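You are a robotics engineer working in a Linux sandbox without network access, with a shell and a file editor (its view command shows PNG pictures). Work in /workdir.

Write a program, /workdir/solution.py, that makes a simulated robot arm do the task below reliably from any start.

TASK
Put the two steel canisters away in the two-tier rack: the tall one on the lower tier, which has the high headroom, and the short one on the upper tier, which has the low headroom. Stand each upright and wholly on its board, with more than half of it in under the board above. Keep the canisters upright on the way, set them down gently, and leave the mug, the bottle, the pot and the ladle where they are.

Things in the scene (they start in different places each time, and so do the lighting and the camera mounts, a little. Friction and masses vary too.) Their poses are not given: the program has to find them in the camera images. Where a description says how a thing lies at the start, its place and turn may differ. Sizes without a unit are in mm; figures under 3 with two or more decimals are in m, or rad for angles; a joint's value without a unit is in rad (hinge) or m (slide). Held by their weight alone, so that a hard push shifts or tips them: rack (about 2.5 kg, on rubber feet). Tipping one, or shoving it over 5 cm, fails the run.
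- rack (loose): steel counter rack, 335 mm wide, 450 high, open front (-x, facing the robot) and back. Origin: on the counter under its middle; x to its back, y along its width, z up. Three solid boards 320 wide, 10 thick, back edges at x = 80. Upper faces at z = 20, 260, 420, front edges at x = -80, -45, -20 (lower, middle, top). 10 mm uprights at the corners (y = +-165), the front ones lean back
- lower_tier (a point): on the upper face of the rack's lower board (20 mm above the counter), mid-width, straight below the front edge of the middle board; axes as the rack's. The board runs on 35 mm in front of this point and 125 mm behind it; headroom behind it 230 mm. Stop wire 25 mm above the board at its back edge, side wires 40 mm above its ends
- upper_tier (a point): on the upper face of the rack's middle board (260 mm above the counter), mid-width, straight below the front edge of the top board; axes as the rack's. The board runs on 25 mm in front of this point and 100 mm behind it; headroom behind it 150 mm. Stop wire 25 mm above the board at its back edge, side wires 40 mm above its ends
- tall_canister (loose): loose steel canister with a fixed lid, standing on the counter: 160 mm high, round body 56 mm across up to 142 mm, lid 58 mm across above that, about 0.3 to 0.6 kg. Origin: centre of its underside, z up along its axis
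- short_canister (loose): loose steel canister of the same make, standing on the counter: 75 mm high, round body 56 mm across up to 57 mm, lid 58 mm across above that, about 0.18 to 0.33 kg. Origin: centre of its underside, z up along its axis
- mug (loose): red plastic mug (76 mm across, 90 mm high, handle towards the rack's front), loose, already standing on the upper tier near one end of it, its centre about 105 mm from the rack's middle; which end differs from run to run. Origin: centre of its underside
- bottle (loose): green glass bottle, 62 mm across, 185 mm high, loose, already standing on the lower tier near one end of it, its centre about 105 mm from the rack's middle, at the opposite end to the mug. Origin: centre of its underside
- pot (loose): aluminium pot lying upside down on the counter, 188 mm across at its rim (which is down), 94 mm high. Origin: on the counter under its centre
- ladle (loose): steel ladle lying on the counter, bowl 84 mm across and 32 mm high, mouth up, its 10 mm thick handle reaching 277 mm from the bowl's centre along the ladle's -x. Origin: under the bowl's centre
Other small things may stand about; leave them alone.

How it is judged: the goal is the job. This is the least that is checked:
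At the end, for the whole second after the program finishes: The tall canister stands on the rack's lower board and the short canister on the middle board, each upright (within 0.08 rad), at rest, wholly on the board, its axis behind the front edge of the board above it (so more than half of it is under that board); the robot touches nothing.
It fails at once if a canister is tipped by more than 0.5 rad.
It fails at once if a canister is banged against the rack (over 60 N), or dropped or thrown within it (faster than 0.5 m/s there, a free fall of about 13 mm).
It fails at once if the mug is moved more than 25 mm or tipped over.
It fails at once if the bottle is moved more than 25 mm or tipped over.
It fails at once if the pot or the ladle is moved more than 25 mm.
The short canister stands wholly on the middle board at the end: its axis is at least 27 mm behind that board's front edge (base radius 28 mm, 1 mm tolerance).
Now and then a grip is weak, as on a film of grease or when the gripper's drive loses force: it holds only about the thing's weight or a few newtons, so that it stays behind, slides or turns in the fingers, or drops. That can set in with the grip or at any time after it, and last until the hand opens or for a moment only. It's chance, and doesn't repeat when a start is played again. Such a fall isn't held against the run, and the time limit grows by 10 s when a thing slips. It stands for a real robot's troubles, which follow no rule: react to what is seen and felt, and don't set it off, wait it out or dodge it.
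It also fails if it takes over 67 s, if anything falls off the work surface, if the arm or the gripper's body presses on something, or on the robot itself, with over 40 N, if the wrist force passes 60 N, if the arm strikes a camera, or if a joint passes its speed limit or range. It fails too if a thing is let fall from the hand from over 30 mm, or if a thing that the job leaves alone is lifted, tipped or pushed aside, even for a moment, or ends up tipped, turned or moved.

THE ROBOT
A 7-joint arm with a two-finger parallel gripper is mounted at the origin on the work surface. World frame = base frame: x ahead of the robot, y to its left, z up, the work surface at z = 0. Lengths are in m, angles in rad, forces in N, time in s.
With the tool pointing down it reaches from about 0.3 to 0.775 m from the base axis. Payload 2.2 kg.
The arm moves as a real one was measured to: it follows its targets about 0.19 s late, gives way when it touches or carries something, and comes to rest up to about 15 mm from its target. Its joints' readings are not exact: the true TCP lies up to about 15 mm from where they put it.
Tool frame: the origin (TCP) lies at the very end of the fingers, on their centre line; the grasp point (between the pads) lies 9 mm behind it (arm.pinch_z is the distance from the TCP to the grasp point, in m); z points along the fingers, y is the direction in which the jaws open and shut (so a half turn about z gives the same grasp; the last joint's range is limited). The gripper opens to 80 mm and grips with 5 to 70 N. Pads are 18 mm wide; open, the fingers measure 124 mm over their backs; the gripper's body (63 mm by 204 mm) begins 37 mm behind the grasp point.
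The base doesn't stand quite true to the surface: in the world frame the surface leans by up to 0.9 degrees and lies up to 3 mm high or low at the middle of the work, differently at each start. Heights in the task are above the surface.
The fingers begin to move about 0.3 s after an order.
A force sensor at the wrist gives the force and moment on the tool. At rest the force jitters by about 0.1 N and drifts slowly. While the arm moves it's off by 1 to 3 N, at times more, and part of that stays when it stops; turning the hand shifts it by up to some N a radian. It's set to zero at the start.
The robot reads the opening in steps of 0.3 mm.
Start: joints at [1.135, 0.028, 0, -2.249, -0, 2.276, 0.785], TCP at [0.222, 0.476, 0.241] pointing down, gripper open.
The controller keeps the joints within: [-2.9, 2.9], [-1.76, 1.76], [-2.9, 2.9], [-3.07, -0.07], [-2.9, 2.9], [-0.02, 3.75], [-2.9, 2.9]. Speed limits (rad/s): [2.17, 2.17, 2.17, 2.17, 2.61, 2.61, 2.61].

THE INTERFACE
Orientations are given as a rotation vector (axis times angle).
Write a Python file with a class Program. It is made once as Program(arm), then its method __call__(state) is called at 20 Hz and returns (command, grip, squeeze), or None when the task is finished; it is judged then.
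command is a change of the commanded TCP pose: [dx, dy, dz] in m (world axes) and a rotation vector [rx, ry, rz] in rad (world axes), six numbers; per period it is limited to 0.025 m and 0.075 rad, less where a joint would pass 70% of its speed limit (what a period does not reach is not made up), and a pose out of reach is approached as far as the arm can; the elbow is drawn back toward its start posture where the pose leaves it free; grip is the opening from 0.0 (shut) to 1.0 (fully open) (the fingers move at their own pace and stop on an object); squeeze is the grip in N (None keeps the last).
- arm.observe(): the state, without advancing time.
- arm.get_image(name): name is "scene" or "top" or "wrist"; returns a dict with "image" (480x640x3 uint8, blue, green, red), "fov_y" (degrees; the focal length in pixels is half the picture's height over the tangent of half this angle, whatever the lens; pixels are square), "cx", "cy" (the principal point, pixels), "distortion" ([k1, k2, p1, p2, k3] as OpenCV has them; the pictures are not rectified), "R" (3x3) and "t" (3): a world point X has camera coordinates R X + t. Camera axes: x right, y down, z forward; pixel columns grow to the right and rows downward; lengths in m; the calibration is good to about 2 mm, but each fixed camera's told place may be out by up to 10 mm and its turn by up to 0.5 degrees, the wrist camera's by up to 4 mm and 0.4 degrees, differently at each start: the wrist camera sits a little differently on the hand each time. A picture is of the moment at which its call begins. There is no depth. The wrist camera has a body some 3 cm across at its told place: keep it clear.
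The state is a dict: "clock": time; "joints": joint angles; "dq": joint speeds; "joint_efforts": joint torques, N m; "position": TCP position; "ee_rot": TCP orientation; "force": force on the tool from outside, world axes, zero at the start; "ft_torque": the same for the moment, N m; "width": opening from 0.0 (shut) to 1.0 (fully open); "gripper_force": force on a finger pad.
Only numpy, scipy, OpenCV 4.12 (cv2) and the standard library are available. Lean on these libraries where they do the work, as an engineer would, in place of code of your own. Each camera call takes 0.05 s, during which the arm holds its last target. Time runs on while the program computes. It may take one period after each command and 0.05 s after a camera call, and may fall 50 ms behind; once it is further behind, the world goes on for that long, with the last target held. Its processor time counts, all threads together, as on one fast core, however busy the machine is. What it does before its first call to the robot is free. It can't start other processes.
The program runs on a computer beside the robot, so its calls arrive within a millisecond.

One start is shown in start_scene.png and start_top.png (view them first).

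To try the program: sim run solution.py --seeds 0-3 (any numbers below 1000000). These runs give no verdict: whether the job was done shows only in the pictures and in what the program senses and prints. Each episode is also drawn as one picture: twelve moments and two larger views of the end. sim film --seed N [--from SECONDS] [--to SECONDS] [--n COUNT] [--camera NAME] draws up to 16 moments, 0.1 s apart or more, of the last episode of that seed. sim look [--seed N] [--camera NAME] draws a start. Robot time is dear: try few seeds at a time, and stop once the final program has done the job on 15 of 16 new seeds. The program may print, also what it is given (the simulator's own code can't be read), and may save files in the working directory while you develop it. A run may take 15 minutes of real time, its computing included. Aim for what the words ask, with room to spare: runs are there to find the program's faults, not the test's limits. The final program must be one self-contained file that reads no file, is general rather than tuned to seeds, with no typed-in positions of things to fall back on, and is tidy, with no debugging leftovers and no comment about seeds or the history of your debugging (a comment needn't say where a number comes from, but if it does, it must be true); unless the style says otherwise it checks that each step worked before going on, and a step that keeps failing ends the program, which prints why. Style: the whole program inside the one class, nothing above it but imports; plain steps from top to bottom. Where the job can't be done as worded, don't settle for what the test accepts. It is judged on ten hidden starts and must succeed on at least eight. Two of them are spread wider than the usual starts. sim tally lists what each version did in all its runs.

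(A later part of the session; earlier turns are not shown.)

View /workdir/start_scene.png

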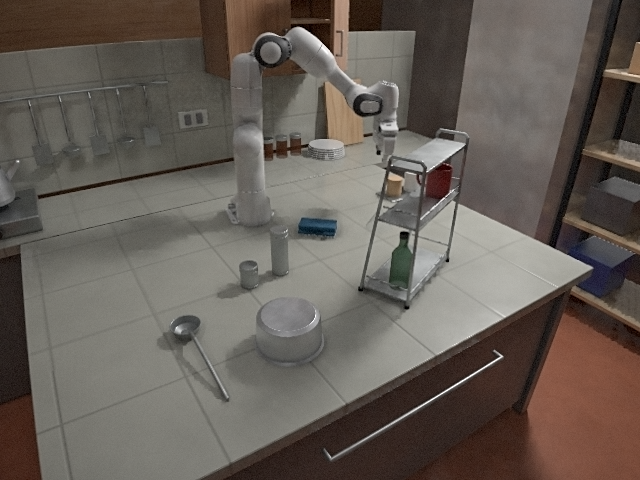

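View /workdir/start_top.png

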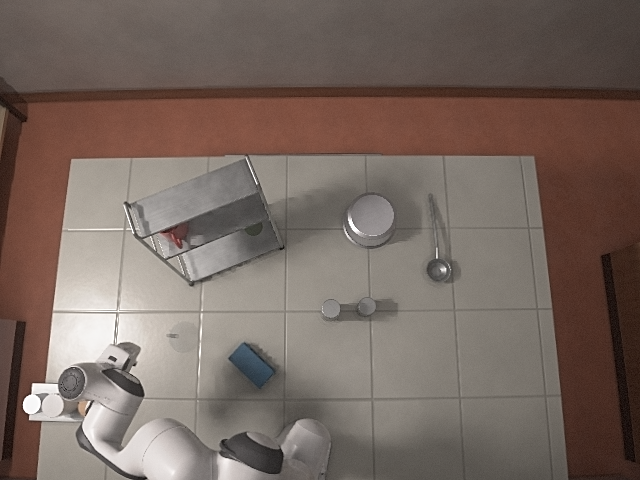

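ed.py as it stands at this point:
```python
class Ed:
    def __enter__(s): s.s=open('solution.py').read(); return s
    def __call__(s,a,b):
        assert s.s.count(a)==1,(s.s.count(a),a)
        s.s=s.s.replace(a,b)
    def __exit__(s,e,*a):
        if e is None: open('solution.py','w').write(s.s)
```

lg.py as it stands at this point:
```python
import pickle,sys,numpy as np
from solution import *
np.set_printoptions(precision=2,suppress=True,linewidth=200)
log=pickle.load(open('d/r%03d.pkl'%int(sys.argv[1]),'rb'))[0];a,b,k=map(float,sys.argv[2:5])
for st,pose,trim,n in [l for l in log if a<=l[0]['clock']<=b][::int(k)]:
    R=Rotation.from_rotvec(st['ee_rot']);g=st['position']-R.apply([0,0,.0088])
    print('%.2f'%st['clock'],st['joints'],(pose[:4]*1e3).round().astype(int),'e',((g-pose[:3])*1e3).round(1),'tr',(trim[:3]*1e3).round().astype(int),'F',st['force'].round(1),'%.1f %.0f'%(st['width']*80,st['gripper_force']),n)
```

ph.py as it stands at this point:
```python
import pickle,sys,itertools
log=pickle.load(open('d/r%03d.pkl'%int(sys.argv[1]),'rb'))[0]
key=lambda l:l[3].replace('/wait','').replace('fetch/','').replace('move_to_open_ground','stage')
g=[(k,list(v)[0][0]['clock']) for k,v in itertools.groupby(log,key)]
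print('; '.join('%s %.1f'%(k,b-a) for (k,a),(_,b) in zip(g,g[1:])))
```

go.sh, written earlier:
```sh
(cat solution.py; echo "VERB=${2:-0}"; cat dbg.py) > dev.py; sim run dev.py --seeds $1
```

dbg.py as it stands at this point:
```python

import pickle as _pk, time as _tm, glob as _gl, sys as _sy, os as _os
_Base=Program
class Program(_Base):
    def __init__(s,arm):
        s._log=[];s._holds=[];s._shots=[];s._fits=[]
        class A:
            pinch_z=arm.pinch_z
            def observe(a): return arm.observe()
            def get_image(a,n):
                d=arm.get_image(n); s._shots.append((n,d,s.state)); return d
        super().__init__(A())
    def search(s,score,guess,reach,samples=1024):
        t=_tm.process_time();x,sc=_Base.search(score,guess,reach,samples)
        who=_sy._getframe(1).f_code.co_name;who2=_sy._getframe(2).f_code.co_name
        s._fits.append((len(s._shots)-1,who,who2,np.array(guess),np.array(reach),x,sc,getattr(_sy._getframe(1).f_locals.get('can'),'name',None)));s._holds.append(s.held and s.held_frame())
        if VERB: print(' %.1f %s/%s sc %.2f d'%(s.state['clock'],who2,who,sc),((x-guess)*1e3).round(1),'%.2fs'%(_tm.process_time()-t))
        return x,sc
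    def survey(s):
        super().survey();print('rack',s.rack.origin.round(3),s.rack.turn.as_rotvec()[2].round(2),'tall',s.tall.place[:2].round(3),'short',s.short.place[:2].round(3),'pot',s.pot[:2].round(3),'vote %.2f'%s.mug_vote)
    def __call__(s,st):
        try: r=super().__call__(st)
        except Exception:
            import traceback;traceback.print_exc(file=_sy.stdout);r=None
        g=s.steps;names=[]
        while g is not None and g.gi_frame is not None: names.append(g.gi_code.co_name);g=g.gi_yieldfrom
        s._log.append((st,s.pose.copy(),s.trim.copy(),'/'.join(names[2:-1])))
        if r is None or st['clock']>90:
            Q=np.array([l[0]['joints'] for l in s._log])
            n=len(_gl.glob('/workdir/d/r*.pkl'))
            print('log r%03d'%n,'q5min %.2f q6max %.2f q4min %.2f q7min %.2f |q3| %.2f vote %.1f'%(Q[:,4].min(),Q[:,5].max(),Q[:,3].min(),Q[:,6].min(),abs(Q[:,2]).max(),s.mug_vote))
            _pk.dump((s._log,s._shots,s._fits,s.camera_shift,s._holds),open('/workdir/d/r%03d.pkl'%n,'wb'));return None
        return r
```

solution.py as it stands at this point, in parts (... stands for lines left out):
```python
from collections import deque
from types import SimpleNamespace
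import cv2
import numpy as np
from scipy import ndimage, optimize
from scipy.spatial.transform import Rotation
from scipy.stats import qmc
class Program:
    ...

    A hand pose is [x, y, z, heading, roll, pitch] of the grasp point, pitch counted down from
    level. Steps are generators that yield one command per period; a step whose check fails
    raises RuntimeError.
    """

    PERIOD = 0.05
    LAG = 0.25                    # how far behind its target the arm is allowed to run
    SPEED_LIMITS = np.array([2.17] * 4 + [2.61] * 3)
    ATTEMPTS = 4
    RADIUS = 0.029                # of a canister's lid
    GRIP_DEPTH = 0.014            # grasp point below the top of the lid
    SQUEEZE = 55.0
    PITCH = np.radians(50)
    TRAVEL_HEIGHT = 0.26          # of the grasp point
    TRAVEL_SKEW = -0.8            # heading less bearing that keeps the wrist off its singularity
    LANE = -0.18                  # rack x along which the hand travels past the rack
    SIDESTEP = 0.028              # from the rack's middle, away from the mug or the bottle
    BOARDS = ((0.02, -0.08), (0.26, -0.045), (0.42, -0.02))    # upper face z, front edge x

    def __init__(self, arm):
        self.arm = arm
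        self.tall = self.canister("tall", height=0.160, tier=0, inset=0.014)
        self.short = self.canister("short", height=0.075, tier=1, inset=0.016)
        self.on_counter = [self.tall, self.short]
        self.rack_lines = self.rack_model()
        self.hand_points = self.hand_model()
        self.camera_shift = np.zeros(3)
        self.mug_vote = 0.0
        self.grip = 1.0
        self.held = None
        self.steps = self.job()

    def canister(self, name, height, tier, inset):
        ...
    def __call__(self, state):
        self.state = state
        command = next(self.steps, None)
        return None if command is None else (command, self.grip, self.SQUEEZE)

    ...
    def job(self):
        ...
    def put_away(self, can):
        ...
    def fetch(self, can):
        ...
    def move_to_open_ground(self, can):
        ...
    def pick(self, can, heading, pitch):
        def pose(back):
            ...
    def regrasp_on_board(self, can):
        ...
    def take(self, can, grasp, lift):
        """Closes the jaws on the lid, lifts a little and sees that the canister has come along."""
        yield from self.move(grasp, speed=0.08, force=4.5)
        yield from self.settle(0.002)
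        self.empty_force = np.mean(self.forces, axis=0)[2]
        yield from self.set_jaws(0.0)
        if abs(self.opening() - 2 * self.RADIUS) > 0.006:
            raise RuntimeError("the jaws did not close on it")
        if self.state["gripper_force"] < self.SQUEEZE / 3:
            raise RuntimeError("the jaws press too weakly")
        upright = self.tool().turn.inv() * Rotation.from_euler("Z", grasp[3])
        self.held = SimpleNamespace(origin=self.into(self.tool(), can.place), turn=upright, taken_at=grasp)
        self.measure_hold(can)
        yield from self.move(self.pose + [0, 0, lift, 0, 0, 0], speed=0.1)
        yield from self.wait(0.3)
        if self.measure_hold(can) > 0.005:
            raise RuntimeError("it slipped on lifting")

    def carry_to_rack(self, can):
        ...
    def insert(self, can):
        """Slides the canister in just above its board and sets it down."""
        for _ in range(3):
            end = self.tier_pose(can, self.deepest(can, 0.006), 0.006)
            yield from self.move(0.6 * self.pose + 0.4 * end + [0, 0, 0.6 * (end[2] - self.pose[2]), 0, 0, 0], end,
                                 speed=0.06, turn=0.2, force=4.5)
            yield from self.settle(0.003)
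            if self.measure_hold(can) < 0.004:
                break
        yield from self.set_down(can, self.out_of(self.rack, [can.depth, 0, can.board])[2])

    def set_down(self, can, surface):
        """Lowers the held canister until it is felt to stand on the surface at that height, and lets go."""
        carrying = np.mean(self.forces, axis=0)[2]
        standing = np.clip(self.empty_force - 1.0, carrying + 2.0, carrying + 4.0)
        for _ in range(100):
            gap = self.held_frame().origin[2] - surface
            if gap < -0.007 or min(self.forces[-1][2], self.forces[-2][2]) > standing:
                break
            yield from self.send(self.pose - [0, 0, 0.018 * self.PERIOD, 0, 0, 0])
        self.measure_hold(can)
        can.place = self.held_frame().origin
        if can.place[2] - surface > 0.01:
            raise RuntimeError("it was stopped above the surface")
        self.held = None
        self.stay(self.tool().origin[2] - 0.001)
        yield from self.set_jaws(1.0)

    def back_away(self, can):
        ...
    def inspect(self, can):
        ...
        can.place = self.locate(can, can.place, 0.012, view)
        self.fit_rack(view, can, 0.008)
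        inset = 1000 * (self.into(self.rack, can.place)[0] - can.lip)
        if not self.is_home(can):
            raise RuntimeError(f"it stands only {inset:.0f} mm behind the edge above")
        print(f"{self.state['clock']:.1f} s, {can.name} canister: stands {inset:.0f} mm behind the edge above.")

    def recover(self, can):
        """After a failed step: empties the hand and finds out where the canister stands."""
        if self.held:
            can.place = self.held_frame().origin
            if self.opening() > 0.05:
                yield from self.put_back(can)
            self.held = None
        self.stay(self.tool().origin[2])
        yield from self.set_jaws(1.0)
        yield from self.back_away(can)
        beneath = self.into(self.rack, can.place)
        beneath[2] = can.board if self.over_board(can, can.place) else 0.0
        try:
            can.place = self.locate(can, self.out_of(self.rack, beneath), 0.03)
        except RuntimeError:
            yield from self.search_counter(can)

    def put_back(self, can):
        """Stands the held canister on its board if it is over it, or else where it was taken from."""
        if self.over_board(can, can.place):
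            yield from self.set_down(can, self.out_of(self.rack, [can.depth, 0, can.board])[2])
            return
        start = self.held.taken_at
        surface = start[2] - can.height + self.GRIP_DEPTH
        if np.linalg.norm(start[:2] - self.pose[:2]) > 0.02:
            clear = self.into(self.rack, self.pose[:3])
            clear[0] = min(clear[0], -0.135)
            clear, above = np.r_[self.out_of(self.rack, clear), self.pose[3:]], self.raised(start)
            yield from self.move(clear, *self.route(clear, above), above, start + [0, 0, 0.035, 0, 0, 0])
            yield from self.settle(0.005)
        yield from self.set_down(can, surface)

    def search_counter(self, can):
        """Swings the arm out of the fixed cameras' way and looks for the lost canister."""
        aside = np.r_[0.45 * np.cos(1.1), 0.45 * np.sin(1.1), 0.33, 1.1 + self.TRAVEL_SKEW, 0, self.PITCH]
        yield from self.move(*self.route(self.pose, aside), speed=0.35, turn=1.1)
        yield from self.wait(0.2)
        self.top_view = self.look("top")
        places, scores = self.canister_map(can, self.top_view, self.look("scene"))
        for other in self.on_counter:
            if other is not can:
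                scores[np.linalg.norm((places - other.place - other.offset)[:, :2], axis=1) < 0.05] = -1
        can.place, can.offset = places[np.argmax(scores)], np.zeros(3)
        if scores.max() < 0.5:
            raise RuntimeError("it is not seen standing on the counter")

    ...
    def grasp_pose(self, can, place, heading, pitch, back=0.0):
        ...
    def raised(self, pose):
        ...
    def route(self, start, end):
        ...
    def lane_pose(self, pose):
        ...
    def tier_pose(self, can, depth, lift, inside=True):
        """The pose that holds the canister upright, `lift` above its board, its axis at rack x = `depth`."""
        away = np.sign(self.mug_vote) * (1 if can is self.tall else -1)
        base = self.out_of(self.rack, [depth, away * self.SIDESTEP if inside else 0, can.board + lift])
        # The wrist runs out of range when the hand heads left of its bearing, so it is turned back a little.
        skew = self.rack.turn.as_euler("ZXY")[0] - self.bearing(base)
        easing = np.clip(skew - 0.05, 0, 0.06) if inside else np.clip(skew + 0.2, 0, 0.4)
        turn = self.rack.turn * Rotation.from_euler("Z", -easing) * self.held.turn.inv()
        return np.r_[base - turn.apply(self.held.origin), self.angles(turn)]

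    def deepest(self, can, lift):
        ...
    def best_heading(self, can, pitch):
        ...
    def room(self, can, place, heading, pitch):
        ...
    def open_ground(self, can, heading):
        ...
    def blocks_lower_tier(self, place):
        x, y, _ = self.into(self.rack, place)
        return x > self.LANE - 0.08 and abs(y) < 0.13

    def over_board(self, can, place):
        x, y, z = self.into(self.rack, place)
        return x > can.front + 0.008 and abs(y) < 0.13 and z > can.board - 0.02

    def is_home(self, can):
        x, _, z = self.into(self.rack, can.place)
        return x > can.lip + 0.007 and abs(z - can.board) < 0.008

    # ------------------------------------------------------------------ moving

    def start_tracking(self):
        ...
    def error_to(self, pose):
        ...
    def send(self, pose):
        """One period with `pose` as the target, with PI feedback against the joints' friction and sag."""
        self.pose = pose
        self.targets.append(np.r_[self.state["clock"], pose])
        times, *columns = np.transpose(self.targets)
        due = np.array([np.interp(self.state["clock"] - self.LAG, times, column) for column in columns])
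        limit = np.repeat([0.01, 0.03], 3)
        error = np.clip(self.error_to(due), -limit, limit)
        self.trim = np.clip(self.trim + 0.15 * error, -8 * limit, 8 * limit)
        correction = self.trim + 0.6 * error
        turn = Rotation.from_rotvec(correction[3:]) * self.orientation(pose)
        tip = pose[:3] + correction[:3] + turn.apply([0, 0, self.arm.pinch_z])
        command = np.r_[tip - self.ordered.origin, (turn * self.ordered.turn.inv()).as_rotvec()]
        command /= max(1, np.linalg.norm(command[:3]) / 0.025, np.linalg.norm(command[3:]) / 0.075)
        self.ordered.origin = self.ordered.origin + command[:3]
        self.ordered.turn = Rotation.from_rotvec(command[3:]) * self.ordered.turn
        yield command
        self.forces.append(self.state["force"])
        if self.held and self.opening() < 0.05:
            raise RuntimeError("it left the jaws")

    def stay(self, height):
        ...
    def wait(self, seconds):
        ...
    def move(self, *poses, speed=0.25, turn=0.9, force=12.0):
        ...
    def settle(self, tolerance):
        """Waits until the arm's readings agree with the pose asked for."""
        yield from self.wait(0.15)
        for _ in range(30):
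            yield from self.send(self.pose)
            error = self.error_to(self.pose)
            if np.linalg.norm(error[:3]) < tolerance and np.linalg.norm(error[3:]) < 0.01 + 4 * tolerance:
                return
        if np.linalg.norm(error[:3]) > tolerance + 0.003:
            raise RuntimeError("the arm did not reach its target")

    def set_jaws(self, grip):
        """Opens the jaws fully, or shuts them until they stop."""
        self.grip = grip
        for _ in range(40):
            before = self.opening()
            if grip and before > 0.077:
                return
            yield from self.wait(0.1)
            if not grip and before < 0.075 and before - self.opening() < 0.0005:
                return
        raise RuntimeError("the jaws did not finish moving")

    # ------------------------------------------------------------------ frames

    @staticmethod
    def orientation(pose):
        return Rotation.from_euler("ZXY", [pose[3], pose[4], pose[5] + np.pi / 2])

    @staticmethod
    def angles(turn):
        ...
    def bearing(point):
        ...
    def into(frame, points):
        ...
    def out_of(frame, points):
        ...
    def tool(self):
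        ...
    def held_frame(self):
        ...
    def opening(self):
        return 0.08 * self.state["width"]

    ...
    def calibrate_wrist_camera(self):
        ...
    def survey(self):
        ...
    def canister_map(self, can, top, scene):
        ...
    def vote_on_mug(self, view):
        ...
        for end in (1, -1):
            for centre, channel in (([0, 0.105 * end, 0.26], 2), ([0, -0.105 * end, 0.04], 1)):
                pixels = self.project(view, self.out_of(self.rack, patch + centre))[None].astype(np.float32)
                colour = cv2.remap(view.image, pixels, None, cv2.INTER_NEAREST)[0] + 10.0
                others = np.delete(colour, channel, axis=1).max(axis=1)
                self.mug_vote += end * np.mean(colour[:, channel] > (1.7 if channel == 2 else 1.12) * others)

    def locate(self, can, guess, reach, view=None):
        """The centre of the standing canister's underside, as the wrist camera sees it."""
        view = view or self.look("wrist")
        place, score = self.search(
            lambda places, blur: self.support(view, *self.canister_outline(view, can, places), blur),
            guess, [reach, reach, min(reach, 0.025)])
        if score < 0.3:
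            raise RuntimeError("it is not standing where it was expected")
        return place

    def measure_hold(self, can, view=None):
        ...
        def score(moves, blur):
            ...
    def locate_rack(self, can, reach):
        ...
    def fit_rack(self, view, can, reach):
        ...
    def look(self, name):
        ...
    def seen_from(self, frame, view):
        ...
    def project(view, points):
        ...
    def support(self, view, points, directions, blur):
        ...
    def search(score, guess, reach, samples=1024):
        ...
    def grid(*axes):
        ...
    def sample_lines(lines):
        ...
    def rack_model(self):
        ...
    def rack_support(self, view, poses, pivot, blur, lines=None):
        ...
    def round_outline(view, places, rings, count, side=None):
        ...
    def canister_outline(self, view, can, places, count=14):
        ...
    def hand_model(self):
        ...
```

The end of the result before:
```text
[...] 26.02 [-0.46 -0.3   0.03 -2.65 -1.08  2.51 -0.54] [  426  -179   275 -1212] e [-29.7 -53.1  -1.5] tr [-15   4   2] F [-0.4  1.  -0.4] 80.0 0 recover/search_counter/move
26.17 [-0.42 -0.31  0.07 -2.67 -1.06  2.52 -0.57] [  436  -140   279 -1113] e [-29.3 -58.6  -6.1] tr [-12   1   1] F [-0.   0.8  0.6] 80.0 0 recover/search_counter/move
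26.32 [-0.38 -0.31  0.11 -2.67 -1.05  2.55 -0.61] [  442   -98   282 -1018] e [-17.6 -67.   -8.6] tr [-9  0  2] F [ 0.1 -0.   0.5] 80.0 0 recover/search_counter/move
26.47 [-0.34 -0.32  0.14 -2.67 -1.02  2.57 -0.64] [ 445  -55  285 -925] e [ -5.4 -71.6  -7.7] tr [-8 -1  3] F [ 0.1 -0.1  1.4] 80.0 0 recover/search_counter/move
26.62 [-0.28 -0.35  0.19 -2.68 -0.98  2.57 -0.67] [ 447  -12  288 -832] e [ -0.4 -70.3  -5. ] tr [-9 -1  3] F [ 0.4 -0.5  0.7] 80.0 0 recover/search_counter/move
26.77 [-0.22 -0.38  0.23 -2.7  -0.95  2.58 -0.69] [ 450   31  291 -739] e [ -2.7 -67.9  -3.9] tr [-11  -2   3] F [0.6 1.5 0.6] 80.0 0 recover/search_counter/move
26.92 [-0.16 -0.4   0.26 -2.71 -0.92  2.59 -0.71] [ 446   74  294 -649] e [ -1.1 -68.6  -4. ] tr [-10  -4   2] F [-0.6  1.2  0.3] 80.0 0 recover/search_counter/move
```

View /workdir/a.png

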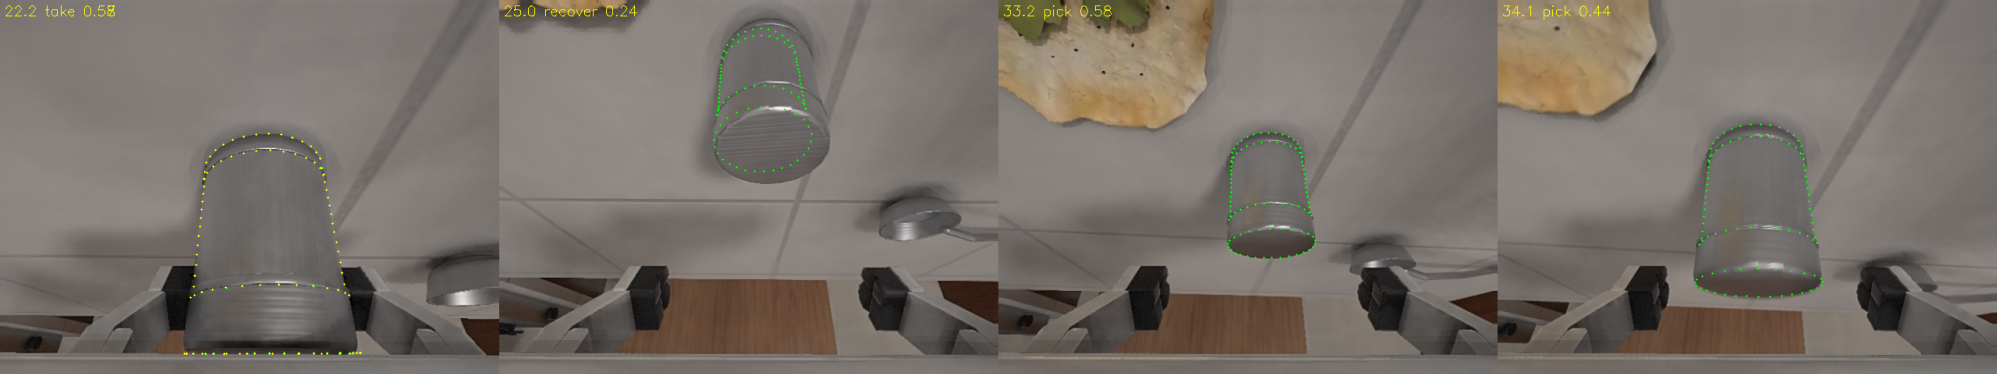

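```bash
cd /workdir; cat > t9.py <<'E'
import pickle,glob,numpy as np
from scipy.spatial.transform import Rotation as Ro
from scipy.optimize import differential_evolution as de
S=[]
for fn in sorted(glob.glob('d/r*.pkl')):
    log=pickle.load(open(fn,'rb'))[0]
    w=[(round(l[0]['clock'],2),round(l[0]['gripper_force'])) for l in log if 50<l[0]['width']*80<57.5 and l[0]['gripper_force']<50 and 'jaws' not in l[3]]
    if w: print(fn,w)
    if int(fn[3:6])<11: continue
    idx=[i for i in range(1,len(log)) if log[i][3].endswith('take/set_jaws/wait') and not log[i-1][3].endswith('take/set_jaws/wait')]
    for i in idx:
        L=log[i-50:i+10];t=np.array([l[0]['clock'] for l in L]);tr=np.array([l[2][2] for l in log[i-51:i+10]])
        c=np.array([l[1][2] for l in L])+tr[1:]+4*np.diff(tr)
        z=np.array([l[0]['position'][2]-.0088*Ro.from_rotvec(l[0]['ee_rot']).as_matrix()[2,2] for l in L])
        T=t[0]+np.arange(300)*.01;S.append((c[np.searchsorted(t,T+1e-6)-1],np.interp(T,t,z)))
C,Z=np.array(S).transpose(1,2,0)
def f(p):
    w,b,fr,d,off=p;d=int(d);x=Z[30].copy();v=(Z[32]-Z[28])/.04;E=[]
    for k in range(30,300):
        v=v+.01*(w*w*(C[k-d]+off-x)-w*w*b*v);v=np.sign(v)*np.maximum(abs(v)-.01*w*w*fr,0);x=x+.01*v;E.append(x-Z[k])
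    E=np.array(E)[30:];return np.sqrt(np.mean((E-E.mean(0))**2))
r=de(f,[(4,25),(.05,.3),(0,.012),(0,15),(-.005,.005)],maxiter=20,popsize=8,rng=0,polish=False);print(r.x,r.fun,np.std(Z[60:],0).mean())
w,b,fr,d,_=r.x
def sim(kp,ki,kd,lag,sp,fr,w,dist=.025,tr0=0):
    x=v=0;tr=tr0;c=[tr0]*20;X=[];xp=0;dp=0
    ref=lambda t:np.mean([np.clip((t+o)*sp,0,dist) for o in (-.1,-.05,0)])
    for k in range(60):
        t=k*.05;due=ref(t-lag);e=np.clip(due-x,-.01,.01);tr+=ki*e;u=ref(t)+tr+kp*e+kd*((due-dp)-(x-xp))/.05;xp=x;dp=due
        for j in range(5):
            c.append(u);v+=.01*(w*w*(c[-1-int(d)]-x)-w*w*b*v);v=np.sign(v)*max(abs(v)-.01*w*w*fr,0);x+=.01*v
        X.append(x-dist)
    X=np.array(X);bad=np.where(abs(X)>.0015)[0];return X.max()*1e3,(bad[-1]+1)*.05
R=[]
for kp in (.3,.6,1,1.4):
 for ki in (.08,.12,.16,.22):
  for kd in (0,.05,.1,.15,.22):
   for lag in (.2,.25,.3,.35):
    o=np.array([sim(kp,ki,kd,lag,.08,f_*fr,w*g,tr0=t0*f_*fr) for f_ in (.6,1,1.6) for g in (.8,1.2) for t0 in (-1,1)])
    R.append((o[:,0].max()*.3+o[:,1].mean(),kp,ki,kd,lag,o[:,0].max(),o[:,1].mean(),o[:,1].max()))
print(np.round(sorted(R)[:10],2));print(np.round([r for r in R if r[1:5]==(.6,.16,0,.25)],2))
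E
python3 t9.py
```

```text
d/r006.pkl [(7.26, 29), (7.31, 22), (7.36, 21), (7.41, 21), (7.46, 21), (7.51, 21), (29.3, 32), (29.35, 19)]
d/r016.pkl [(20.23, 31), (20.28, 24), (20.33, 23), (20.38, 23), (20.43, 23), (20.48, 23), (20.53, 23), (20.58, 23), (20.63, 23), (20.68, 23), (20.73, 23), (20.78, 23), (20.83, 23), (20.93, 23), (20.98, 23), (21.03, 23), (21.08, 23), (21.13, 23), (21.18, 23), (21.23, 23), (21.28, 23), (21.33, 23), (21.38, 23), (21.43, 23)]
d/r018.pkl [(6.28, 28), (6.33, 21), (6.38, 20), (6.43, 20), (22.42, 16), (22.47, 16), (22.52, 16), (22.57, 16), (22.62, 16), (22.67, 16), (22.72, 16), (22.77, 16)]
[8.27621177e+00 1.53108420e-01 4.31347099e-03 1.04020527e+01
 4.42301564e-03] 0.001342415669956948 0.021759273429434695
[[1.1  0.3  0.12 0.   0.35 0.47 0.95 1.2 ]
 [1.18 0.3  0.16 0.05 0.35 0.85 0.92 1.15]
 [1.31 0.3  0.22 0.1  0.35 1.5  0.86 1.1 ]
 [1.35 0.6  0.08 0.   0.35 1.01 1.05 2.1 ]
 [1.38 0.3  0.12 0.05 0.35 1.33 0.98 1.5 ]
 [1.47 0.3  0.08 0.   0.35 1.09 1.15 1.95]
 [1.5  0.6  0.12 0.   0.35 1.57 1.03 2.1 ]
 [1.55 0.6  0.16 0.05 0.35 1.89 0.99 1.85]
 [1.74 0.3  0.16 0.1  0.35 1.79 1.2  2.85]
 [1.76 0.6  0.12 0.05 0.35 1.53 1.3  3.  ]]
[[4.17 0.6  0.16 0.   0.25 8.6  1.59 2.45]]
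```

```bash
cd /workdir; python3 - <<'E'
from ed import Ed
with Ed() as rep:
  rep('LAG = 0.25 ','LAG = 0.32 ')
  rep('0.15 * error','0.14 * error')
  rep('0.6 * error','0.35 * error')
  rep('''        yield from self.wait(0.15)
        for _ in range(30):
            yield from self.send(self.pose)
            error = self.error_to(self.pose)
            if np.linalg.norm(error[:3]) < tolerance and np.linalg.norm(error[3:]) < 0.01 + 4 * tolerance:
                return
''','''        yield from self.wait(0.15)
        steady = 0
        for _ in range(36):
            yield from self.send(self.pose)
            error = self.error_to(self.pose)
            close = np.linalg.norm(error[:3]) < tolerance and np.linalg.norm(error[3:]) < 0.01 + 4 * tolerance
            steady = steady + 1 if close else 0
            if steady == 2:
                return
''')
  rep('''    SQUEEZE = 55.0
''','''    SQUEEZE = 55.0
    OPEN = 0.08
    SHUT = 0.052                  # only just under the lid's size, so a slipping canister isn't squeezed out
''')
  rep('self.grip = 1.0\n','self.jaws = self.OPEN\n')
  rep('(command, self.grip, self.SQUEEZE)','(command, self.jaws / self.OPEN, self.SQUEEZE)')
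  rep('''        yield from self.set_jaws(0.0)
        if abs(self.opening() - 2 * self.RADIUS) > 0.006:
            raise RuntimeError("the jaws did not close on it")
        if self.state["gripper_force"] < self.SQUEEZE / 3:
            raise RuntimeError("the jaws press too weakly")
''','''        yield from self.set_jaws(self.SHUT)
        if not self.pinching() or self.opening() > 2 * self.RADIUS + 0.005:
            raise RuntimeError("the jaws did not close on it")
''')
  rep('''SimpleNamespace(origin=self.into(self.tool(), can.place), turn=upright, taken_at=grasp)''','''SimpleNamespace(can=can, origin=self.into(self.tool(), can.place), turn=upright,
                                    taken_at=grasp, taken_from=can.place, watched=True)''')
  rep('''        if self.held and self.opening() < 0.05:
            raise RuntimeError("it left the jaws")
''','''        if self.held:
            self.watch_grip()

    def watch_grip(self):
        """Objects when the canister is gone, or is weakly held where it can be stood down at once."""
        if not self.pinching():
            raise RuntimeError("it left the jaws")
        weak = self.state["gripper_force"] < 0.6 * self.SQUEEZE
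        if weak and self.held.watched and self.surface_beneath() is not None:
            raise RuntimeError("the grip went weak")
''')
  rep('''        return 0.08 * self.state["width"]
''','''        return self.OPEN * self.state["width"]

    def pinching(self):
        return self.opening() > self.SHUT + 0.0015
''')
  i=rep.s.index('    def set_jaws');j=rep.s.index('    # ------------------------------------------------------------------ frames')
  rep(rep.s[i:j],'''    def set_jaws(self, opening):
        """Opens the jaws fully, or shuts them until they stop."""
        self.jaws = opening
        for _ in range(30):
            before = self.opening()
            if opening == self.OPEN and before > self.OPEN - 0.003:
                return
            yield from self.wait(0.1)
            if opening == self.SHUT and before < self.OPEN - 0.005 and before - self.opening() < 0.0005:
                return
        raise RuntimeError("the jaws did not finish moving")

''')
  rep.s=rep.s.replace('set_jaws(1.0)','set_jaws(self.OPEN)')
  i=rep.s.index('    def recover');j=rep.s.index('    def search_counter')
  rep(rep.s[i:j],'''    def recover(self, can):
        """After a failed step: empties the hand and finds out where the canister stands."""
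        self.stay(self.tool().origin[2])
        if self.held and self.pinching():
            yield from self.put_back(can)
        elif self.held:
            can.place, self.held = self.held_frame().origin, None
        yield from self.set_jaws(self.OPEN)
        yield from self.back_away(can)
        if self.over_board(can, can.place):
            guess, reach = np.r_[can.place[:2], self.board_height(can)], 0.04
        else:
            guess, reach = np.r_[can.place[:2], self.rack.origin[2]], 0.09
        try:
            can.place = self.locate(can, guess, reach, least=0.37)
        except RuntimeError:
            yield from self.search_counter(can)

    def put_back(self, can):
        """Stands the held canister on what is just beneath it, or else where it was taken from."""
        self.held.watched = False
        surface = self.surface_beneath()
        if surface is None:
            clear = self.into(self.rack, self.pose[:3])
            clear[0] = min(clear[0], -0.135)
            clear, above = np.r_[self.out_of(self.rack, clear), self.pose[3:]], self.raised(self.held.taken_at)
            yield from self.move(clear, *self.route(clear, above), above, self.held.taken_at + [0, 0, 0.03, 0, 0, 0])
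            yield from self.settle(0.005)
            surface = self.held.taken_from[2]
        yield from self.set_down(can, surface)

''')
  rep('''        yield from self.set_down(can, self.out_of(self.rack, [can.depth, 0, can.board])[2])
''','''        yield from self.set_down(can, self.board_height(can))
''')
  rep('''        carrying = np.mean(self.forces, axis=0)[2]
''','''        self.held.watched = False
        carrying = np.mean(self.forces, axis=0)[2]
''')
  rep('gap < -0.007','gap < -0.005')
  rep('''    def is_home(self, can):''','''    def board_height(self, can):
        return self.out_of(self.rack, [can.depth, 0, can.board])[2]

    def surface_beneath(self):
        """The height of the board or bare counter just beneath the held canister, or None."""
        base, start = self.held_frame().origin, self.held.taken_from
        if self.over_board(self.held.can, base):
            return self.board_height(self.held.can)
        x, y, _ = self.into(self.rack, base)
        clear = x < -0.12 or abs(y) > 0.21 or np.linalg.norm((base - start)[:2]) < 0.015
        return start[2] if clear and base[2] < start[2] + 0.045 else None

    def is_home(self, can):''')
  rep('def locate(self, can, guess, reach, view=None):','def locate(self, can, guess, reach, view=None, least=0.28):')
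  rep('guess, [reach, reach, min(reach, 0.025)])','guess, [reach, reach, min(reach, 0.025)], samples=8192 if reach > 0.05 else 2048 if reach > 0.02 else 512)')
  rep('if score < 0.3:\n            raise RuntimeError("it is not standing','if score < least:\n            raise RuntimeError("it is not standing')
  rep('np.clip(skew - 0.05, 0, 0.06)','np.clip(skew - 0.03, 0, 0.09)')
d=open('dbg.py').read()
d=d.replace("        if r is None or","""        nm='/'.join(names[2:-1])
        if FAULT and r is not None:
            ph,cn,dl=FAULT[0]
            if s.held and s.held.can.name==cn and ph in nm and not hasattr(s,'_t0'): s._t0=st['clock']+dl
            if hasattr(s,'_t0') and s._t0<=st['clock']<s._t0+.12: r=(r[0],.78,r[2])
        if r is None or""")
d=d.replace("            n=len(","            w=[(round(l[0]['clock'],1),round(l[0]['gripper_force'])) for l in s._log if 53.5<l[0]['width']*80<57.5 and l[0]['gripper_force']<45 and 'jaws' not in l[3]]\n            if w: print('WEAK',w[0],w[-1],len(w))\n            n=len(")
open('dbg.py','w').write(d)
open('go.sh','w').write('''(cat solution.py; echo "VERB=${2:-0}"; echo "FAULT=[$3]"; cat dbg.py) > dev.py; sim run dev.py --seeds $1 | grep -v -e drawn''')
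E
bash go.sh 15-16 0; python3 lg.py 19 4.5 7.5 2; python3 lg.py 19 11.5 15.5 2; python3 ph.py 19
```

```text
seed 15: ran (36.74 s, 1.34 s of it while the program computed)
  peaks (forces smoothed over 0.04 s; joint_speed as a share of its limit): {'wrist_N': 6.07, 'joint_speed': 0.36}
  printed:
    rack [0.632 0.315 0.   ] 0.11 tall [ 0.43 -0.18] short [ 0.35  -0.315] pot [ 0.726 -0.2  ] vote 1.44
    17.3 s, tall canister: stands 18 mm behind the edge above.
    35.2 s, short canister: stands 20 mm behind the edge above.
    Both canisters are put away.
    log r020 q5min -1.86 q6max 2.99 q4min -2.73 q7min -1.52 |q3| 0.45 vote 2.9
seed 16: ran (33.96 s, 1.01 s of it while the program computed)
  peaks (forces smoothed over 0.04 s; joint_speed as a share of its limit): {'wrist_N': 5.33, 'joint_speed': 0.66}
  printed:
    rack [0.706 0.097 0.   ] 0.21 tall [0.565 0.01 ] short [ 0.485 -0.3  ] pot [ 0.742 -0.232] vote -1.45
    15.9 s, tall canister: stands 19 mm behind the edge above.
    32.6 s, short canister: stands 23 mm behind the edge above.
    Both canisters are put away.
    log r019 q5min -2.02 q6max 3.35 q4min -2.54 q7min -2.68 |q3| 2.09 vote -4.0
2 run
4.50 [ 0.22  0.09 -0.28 -2.4  -1.83  3.   -0.33] [ 555   19  177 -282] e [-22.8   3.8  23.5] tr [ 0  2 -1] F [0.4 0.4 1.1] 80.0 0 fetch/pick/move
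4.60 [ 0.2   0.12 -0.26 -2.37 -1.87  3.01 -0.29] [ 557   19  174 -282] e [-18.1   2.8  20.7] tr [ 0  3 -1] F [ 0.8 -0.3  0.7] 80.0 0 fetch/pick/move
4.70 [ 0.18  0.16 -0.24 -2.34 -1.9   3.01 -0.26] [ 557   19  174 -282] e [-12.2   1.4  12.4] tr [ 0  3 -1] F [0.5 0.3 0.5] 80.0 0 fetch/pick/settle/wait
4.80 [ 0.16  0.19 -0.22 -2.32 -1.91  3.02 -0.24] [ 557   19  174 -282] e [-7.4  1.2  5. ] tr [ 1  3 -1] F [1.3 0.3 0.3] 80.0 0 fetch/pick/settle
4.90 [ 0.14  0.2  -0.2  -2.31 -1.91  3.02 -0.24] [ 557   19  174 -282] e [-3.9  1.6  0.9] tr [ 2  3 -1] F [ 0.6  0.5 -0.2] 80.0 0 fetch/pick/settle
5.00 [ 0.12  0.21 -0.18 -2.3  -1.92  3.02 -0.24] [ 558   18  173 -282] e [-2.1  2.2  0.5] tr [ 3  2 -1] F [0.5 0.4 0.1] 80.0 0 fetch/pick/take/move
5.15 [ 0.09  0.22 -0.15 -2.29 -1.93  3.02 -0.23] [ 562   17  168 -282] e [-3.9  2.9  5.9] tr [ 3  2 -1] F [0.7 0.6 0.6] 80.0 0 fetch/pick/take/move
5.25 [ 0.08  0.22 -0.14 -2.29 -1.94  3.02 -0.22] [ 567   15  161 -282] e [-8.1  3.8 12.2] tr [ 2  2 -1] F [0.5 0.8 0.8] 80.0 0 fetch/pick/take/move
5.35 [ 0.06  0.22 -0.12 -2.28 -1.96  3.02 -0.21] [ 571   13  155 -282] e [-11.8   4.7  16.7] tr [ 2  2 -1] F [0.3 0.9 0.9] 80.0 0 fetch/pick/take/move
5.45 [ 0.04  0.24 -0.1  -2.27 -1.98  3.02 -0.19] [ 574   12  151 -282] e [-12.5   4.5  16.4] tr [2 2 0] F [0.2 0.7 0.8] 80.0 0 fetch/pick/take/move
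5.55 [ 0.01  0.26 -0.08 -2.25 -1.99  3.02 -0.18] [ 574   12  151 -282] e [-9.6  3.3 11.1] tr [2 2 0] F [0.6 0.5 0.4] 80.0 0 fetch/pick/take/settle/wait
5.65 [-0.01  0.28 -0.06 -2.24 -2.    3.02 -0.18] [ 574   12  151 -282] e [-6.4  2.5  5.7] tr [3 2 0] F [0.4 0.6 0.3] 80.0 0 fetch/pick/take/settle/wait
5.75 [-0.03  0.29 -0.04 -2.23 -2.    3.02 -0.18] [ 574   12  151 -282] e [-3.9  2.1  2.2] tr [4 1 0] F [0.7 0.7 0.4] 80.0 0 fetch/pick/take/settle
5.85 [-0.04  0.3  -0.02 -2.22 -2.    3.01 -0.18] [ 574   12  151 -282] e [-1.9  1.8  0.6] tr [ 4  1 -1] F [0.6 0.9 0.2] 80.0 0 fetch/pick/take/settle
5.95 [-0.06  0.3  -0.01 -2.22 -2.01  3.   -0.17] [ 574   12  151 -282] e [-0.5  1.5  0.1] tr [ 4  0 -1] F [0.5 0.9 0.3] 80.0 0 fetch/pick/take/settle
6.05 [-0.07  0.3   0.01 -2.22 -2.01  2.99 -0.17] [ 574   12  151 -282] e [0.3 1.3 0.1] tr [ 4  0 -1] F [0.4 1.  0.1] 80.0 0 fetch/pick/take/set_jaws/wait
6.15 [-0.09  0.3   0.02 -2.22 -2.01  2.99 -0.17] [ 574   12  151 -282] e [0.7 1.1 0.4] tr [ 4  0 -1] F [0.6 0.7 0.5] 80.0 0 fetch/pick/take/set_jaws/wait
6.25 [-0.1   0.3   0.03 -2.22 -2.01  2.98 -0.17] [ 574   12  151 -282] e [1.1 0.9 0.6] tr [ 4 -1 -1] F [0.4 0.4 0.5] 80.0 0 fetch/pick/take/set_jaws/wait
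6.35 [-0.11  0.3   0.04 -2.22 -2.01  2.98 -0.17] [ 574   12  151 -282] e [1.5 0.7 0.8] tr [ 3 -1 -1] F [0.3 0.8 0.5] 77.9 0 fetch/pick/take/set_jaws/wait
6.45 [-0.12  0.31  0.05 -2.22 -2.01  2.98 -0.17] [ 574   12  151 -282] e [1.8 0.5 0.9] tr [ 3 -1 -2] F [0.5 0.5 0.6] 69.1 0 fetch/pick/take/set_jaws/wait
6.55 [-0.13  0.31  0.06 -2.22 -2.01  2.97 -0.17] [ 574   12  151 -282] e [2.  0.5 0.7] tr [ 2 -1 -2] F [0.5 0.7 0.3] 59.3 0 fetch/pick/take/set_jaws/wait
6.65 [-0.14  0.31  0.07 -2.22 -2.02  2.97 -0.17] [ 574   12  151 -282] e [2.2 0.6 0.7] tr [ 2 -1 -2] F [-0.2  0.5  0.8] 56.3 55 fetch/pick/take/set_jaws/wait
6.80 [-0.15  0.31  0.09 -2.22 -2.02  2.97 -0.18] [ 574   12  156 -282] e [ 2.2  0.6 -4.3] tr [ 1 -1 -2] F [-0.1  0.8  1. ] 56.3 55 fetch/pick/take/move
6.90 [-0.15  0.31  0.09 -2.22 -2.02  2.97 -0.18] [ 574   12  166 -282] e [  2.1   0.7 -14.3] tr [ 1 -2 -2] F [ 0.4  0.9 -0.3] 56.3 55 fetch/pick/take/move
7.00 [-0.16  0.31  0.09 -2.22 -2.01  2.97 -0.19] [ 574   12  172 -282] e [  2.2   0.8 -20.6] tr [ 0 -2 -2] F [ 0.6  0.9 -2.7] 56.3 55 fetch/pick/take/move
7.10 [-0.16  0.31  0.1  -2.22 -1.98  2.97 -0.22] [ 574   12  173 -282] e [  2.5   0.5 -20.9] tr [-1 -2 -2] F [ 0.6  0.7 -4.6] 56.3 55 fetch/pick/take/wait
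7.20 [-0.16  0.3   0.1  -2.22 -1.96  2.97 -0.25] [ 574   12  173 -282] e [  2.7  -0.3 -19.5] tr [-1 -2  1] F [ 0.7  0.3 -4.4] 56.3 55 fetch/pick/take/wait
7.30 [-0.16  0.3   0.1  -2.23 -1.95  2.97 -0.27] [ 574   12  173 -282] e [  2.4  -1.  -17. ] tr [-2 -2  3] F [ 0.7  0.5 -4.3] 56.3 55 fetch/pick/take/wait
7.40 [-0.17  0.29  0.1  -2.23 -1.94  2.97 -0.27] [ 574   12  174 -282] e [  2.   -1.3 -14.8] tr [-3 -1  6] F [ 0.7  0.2 -4.1] 56.3 55 carry_to_rack/move
11.52 [-0.23  0.42  0.16 -2.01 -1.81  3.2  -0.74] [643  58 188 125] e [-4.   0.   0.6] tr [ 5  3 10] F [ 1.1  0.9 -4.5] 56.3 55 carry_to_rack/settle
11.73 [-0.27  0.44  0.2  -2.   -1.81  3.2  -0.77] [646  58 186 125] e [-4.1 -0.8  0.5] tr [ 5  3 10] F [ 0.6  0.8 -4.3] 56.3 55 insert/move
11.83 [-0.27  0.44  0.21 -2.   -1.81  3.2  -0.77] [651  59 183 125] e [-8.5 -1.4  4.1] tr [ 6  3 10] F [ 0.4  0.6 -4.1] 56.3 55 insert/move
11.93 [-0.28  0.44  0.21 -2.   -1.79  3.2  -0.79] [656  60 180 125] e [-12.1  -1.3   7.7] tr [ 6  3 10] F [ 0.2  1.4 -3.8] 56.3 55 insert/move
12.03 [-0.28  0.45  0.22 -1.99 -1.77  3.2  -0.81] [661  61 177 124] e [-14.3  -1.    9.9] tr [ 6  2 10] F [-0.1  1.2 -3.5] 56.3 55 insert/move
12.13 [-0.28  0.46  0.22 -1.98 -1.75  3.2  -0.84] [667  62 176 124] e [-16.2  -0.9   8.6] tr [ 6  2 10] F [ 0.4  1.  -4.1] 56.3 55 insert/move
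12.23 [-0.28  0.48  0.22 -1.97 -1.73  3.2  -0.86] [673  63 176 124] e [-18.   -1.5   5.4] tr [6 1 9] F [-0.1  1.2 -3.9] 56.3 55 insert/move
12.33 [-0.28  0.5   0.22 -1.96 -1.69  3.2  -0.9 ] [679  64 176 124] e [-18.7  -2.8   2.9] tr [6 1 9] F [ 0.1  1.1 -3.7] 56.3 55 insert/move
12.43 [-0.28  0.51  0.22 -1.95 -1.64  3.2  -0.95] [684  66 176 123] e [-18.6  -4.5   1.7] tr [6 1 9] F [ 0.3  0.5 -4.3] 56.3 55 insert/move
12.53 [-0.28  0.52  0.22 -1.94 -1.59  3.19 -1.  ] [689  66 176 123] e [-16.9  -5.    1.1] tr [6 1 8] F [ 0.5  0.1 -4. ] 56.3 55 insert/move
12.63 [-0.27  0.53  0.22 -1.93 -1.54  3.18 -1.04] [690  67 176 123] e [-11.7  -3.2   0.9] tr [5 2 8] F [ 0.1  0.5 -4.4] 56.3 55 insert/settle/wait
12.73 [-0.26  0.54  0.22 -1.92 -1.5   3.18 -1.08] [690  67 176 123] e [-6.9 -0.3  0.7] tr [5 2 8] F [ 1.1  0.6 -4.1] 56.3 55 insert/settle/wait
12.83 [-0.25  0.55  0.21 -1.91 -1.48  3.18 -1.1 ] [690  67 176 123] e [-4.5  1.7 -0.1] tr [6 1 8] F [ 0.7  1.4 -4.1] 56.3 55 insert/settle
12.93 [-0.23  0.55  0.2  -1.91 -1.46  3.18 -1.12] [690  67 176 123] e [-3.2  1.6 -1. ] tr [7 1 8] F [ 0.6  1.6 -4.3] 56.3 55 insert/settle
13.03 [-0.22  0.55  0.18 -1.91 -1.44  3.18 -1.13] [690  67 176 123] e [-1.8  0.3 -0.3] tr [8 0 8] F [ 0.5  0.8 -4.1] 56.3 55 insert/set_down
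13.18 [-0.2   0.55  0.17 -1.91 -1.41  3.18 -1.16] [690  67 174 123] e [ 0.1 -1.4  1.3] tr [8 1 9] F [ 0.6  0.9 -3.7] 56.3 55 insert/set_down
13.28 [-0.19  0.55  0.15 -1.91 -1.4   3.18 -1.16] [690  67 172 123] e [ 0.5 -2.1  2.3] tr [8 1 9] F [ 0.7  1.  -3.9] 56.3 55 insert/set_down
13.38 [-0.17  0.55  0.13 -1.91 -1.39  3.18 -1.16] [690  67 170 123] e [ 0.5 -2.2  2.8] tr [ 7  2 10] F [ 0.5  0.9 -4.2] 56.3 55 insert/set_down
13.48 [-0.15  0.55  0.1  -1.91 -1.39  3.19 -1.16] [690  67 168 123] e [ 0.3 -1.5  4. ] tr [ 7  2 10] F [ 0.8  1.2 -3.8] 56.3 55 insert/set_down
13.58 [-0.12  0.55  0.07 -1.91 -1.38  3.21 -1.16] [690  67 167 123] e [ 0.2 -0.7  5.4] tr [ 7  3 11] F [ 1.   0.5 -2.9] 56.3 55 insert/set_down
13.68 [-0.1   0.55  0.04 -1.91 -1.37  3.23 -1.16] [690  67 165 123] e [ 0.3 -0.7  7.1] tr [ 7  3 10] F [ 0.6  0.8 -2.1] 56.3 55 insert/set_down
13.78 [-0.07  0.55  0.01 -1.91 -1.35  3.24 -1.16] [690  67 163 123] e [ 0.6 -1.   8.8] tr [ 7  3 10] F [ 0.1  0.6 -1.2] 56.3 55 insert/set_down
13.88 [-0.04  0.55 -0.02 -1.91 -1.34  3.26 -1.16] [691  65 171 123] e [0. 0. 1.] tr [7 3 9] F [-0.2  0.4  0.1] 56.3 55 insert/set_down/set_jaws/wait
14.03 [ 0.    0.56 -0.07 -1.91 -1.31  3.28 -1.17] [691  65 171 123] e [1.2 0.5 1. ] tr [7 3 9] F [-0.7 -0.4  0.6] 56.3 55 insert/set_down/set_jaws/wait
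14.13 [-0.    0.56 -0.06 -1.91 -1.29  3.28 -1.19] [691  65 171 123] e [2.4 3.4 1.4] tr [6 2 8] F [ 0.   0.9 -2.5] 56.3 55 insert/set_down/set_jaws/wait
14.23 [-0.01  0.56 -0.05 -1.91 -1.26  3.28 -1.23] [691  65 171 123] e [4.  4.3 1.1] tr [5 1 8] F [ 0.4  1.6 -1.3] 56.3 55 insert/set_down/set_jaws/wait
14.33 [-0.01  0.56 -0.05 -1.92 -1.22  3.28 -1.26] [691  65 171 123] e [5.6 3.  1.8] tr [4 0 8] F [0.4 1.  0.3] 62.6 0 insert/set_down/set_jaws/wait
14.43 [-0.01  0.56 -0.05 -1.92 -1.19  3.28 -1.29] [691  65 171 123] e [6.9 1.6 2.4] tr [2 0 7] F [0.6 0.8 0.6] 71.9 0 insert/set_down/set_jaws/wait
14.53 [-0.01  0.56 -0.05 -1.93 -1.16  3.28 -1.32] [689  65 171 123] e [8.9 0.7 0.5] tr [0 0 6] F [0.3 1.3 0.5] 78.9 0 back_away/move
14.63 [-0.01  0.56 -0.05 -1.94 -1.13  3.28 -1.35] [678  62 175 123] e [18.6  1.7 -5.5] tr [-2  0  7] F [0.6 0.8 0.4] 80.0 0 back_away/move
14.73 [ 0.01  0.56 -0.07 -1.95 -1.1   3.29 -1.37] [667  60 179 107] e [ 26.5   3.5 -10.7] tr [-3  0  7] F [ 1.2  1.1 -0. ] 80.0 0 back_away/move
14.83 [ 0.05  0.54 -0.12 -1.98 -1.08  3.31 -1.39] [660  59 181  67] e [ 26.9   4.2 -12.5] tr [-3  1  8] F [0.8 1.4 0.3] 80.0 0 back_away/move
14.93 [ 0.12  0.52 -0.2  -2.02 -1.03  3.34 -1.4 ] [653  57 183  24] e [ 25.1   2.8 -12.1] tr [-2  1  9] F [0.5 0.2 0.5] 80.0 0 back_away/move
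15.03 [ 0.21  0.5  -0.29 -2.07 -0.97  3.35 -1.41] [647  56 186 -19] e [ 24.7   1.9 -10.3] tr [-2  2 10] F [-0.1  0.5  0.2] 80.0 0 back_away/move
15.13 [ 0.31  0.48 -0.38 -2.11 -0.91  3.35 -1.42] [640  54 188 -61] e [24.9  4.1 -7.6] tr [-3  3 10] F [0.2 0.9 0.7] 80.0 0 back_away/move
15.23 [ 0.41  0.46 -0.47 -2.15 -0.85  3.35 -1.43] [ 633   53  190 -104] e [24.2  7.1 -5.4] tr [-4  2  9] F [0.4 1.3 0.8] 80.0 0 back_away/move
15.33 [ 0.51  0.45 -0.55 -2.19 -0.78  3.35 -1.44] [ 627   52  192 -147] e [22.7  8.  -4.4] tr [-4  1  9] F [0.4 1.5 0.8] 80.0 0 back_away/move
15.43 [ 0.6   0.44 -0.64 -2.23 -0.71  3.35 -1.45] [ 620   50  195 -188] e [21.   6.4 -4.4] tr [-4  1  8] F [0.4 0.7 0.8] 80.0 0 back_away/move
pick/move 3.7; pick/settle 0.3; pick/move 0.6; pick/settle 0.3; pick/take/move 0.5; pick/take/settle 0.5; pick/take/set_jaws 0.7; pick/take/move 0.4; pick/take 0.3; carry_to_rack/move 2.3; carry_to_rack/settle 0.3; carry_to_rack/move 1.3; carry_to_rack/settle 0.2; insert/move 1.1; insert/settle 0.4; insert/set_down 0.8; insert/set_down/set_jaws 0.7; back_away/move 1.0; back_away 0.3; pick/move 2.7; pick/settle 0.4; pick/move 0.6; pick/settle 0.4; pick/take/move 0.6; pick/take/settle 0.6; pick/take/set_jaws 0.7; pick/take/move 0.4; pick/take 0.3; carry_to_rack/move 3.6; carry_to_rack/settle 0.3; carry_to_rack/move 1.8; carry_to_rack/settle 0.4; insert/move 1.1; insert/settle 0.3; insert/set_down 0.6; insert/set_down/set_jaws 0.6; back_away/move 1.0; back_away 0.3
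```

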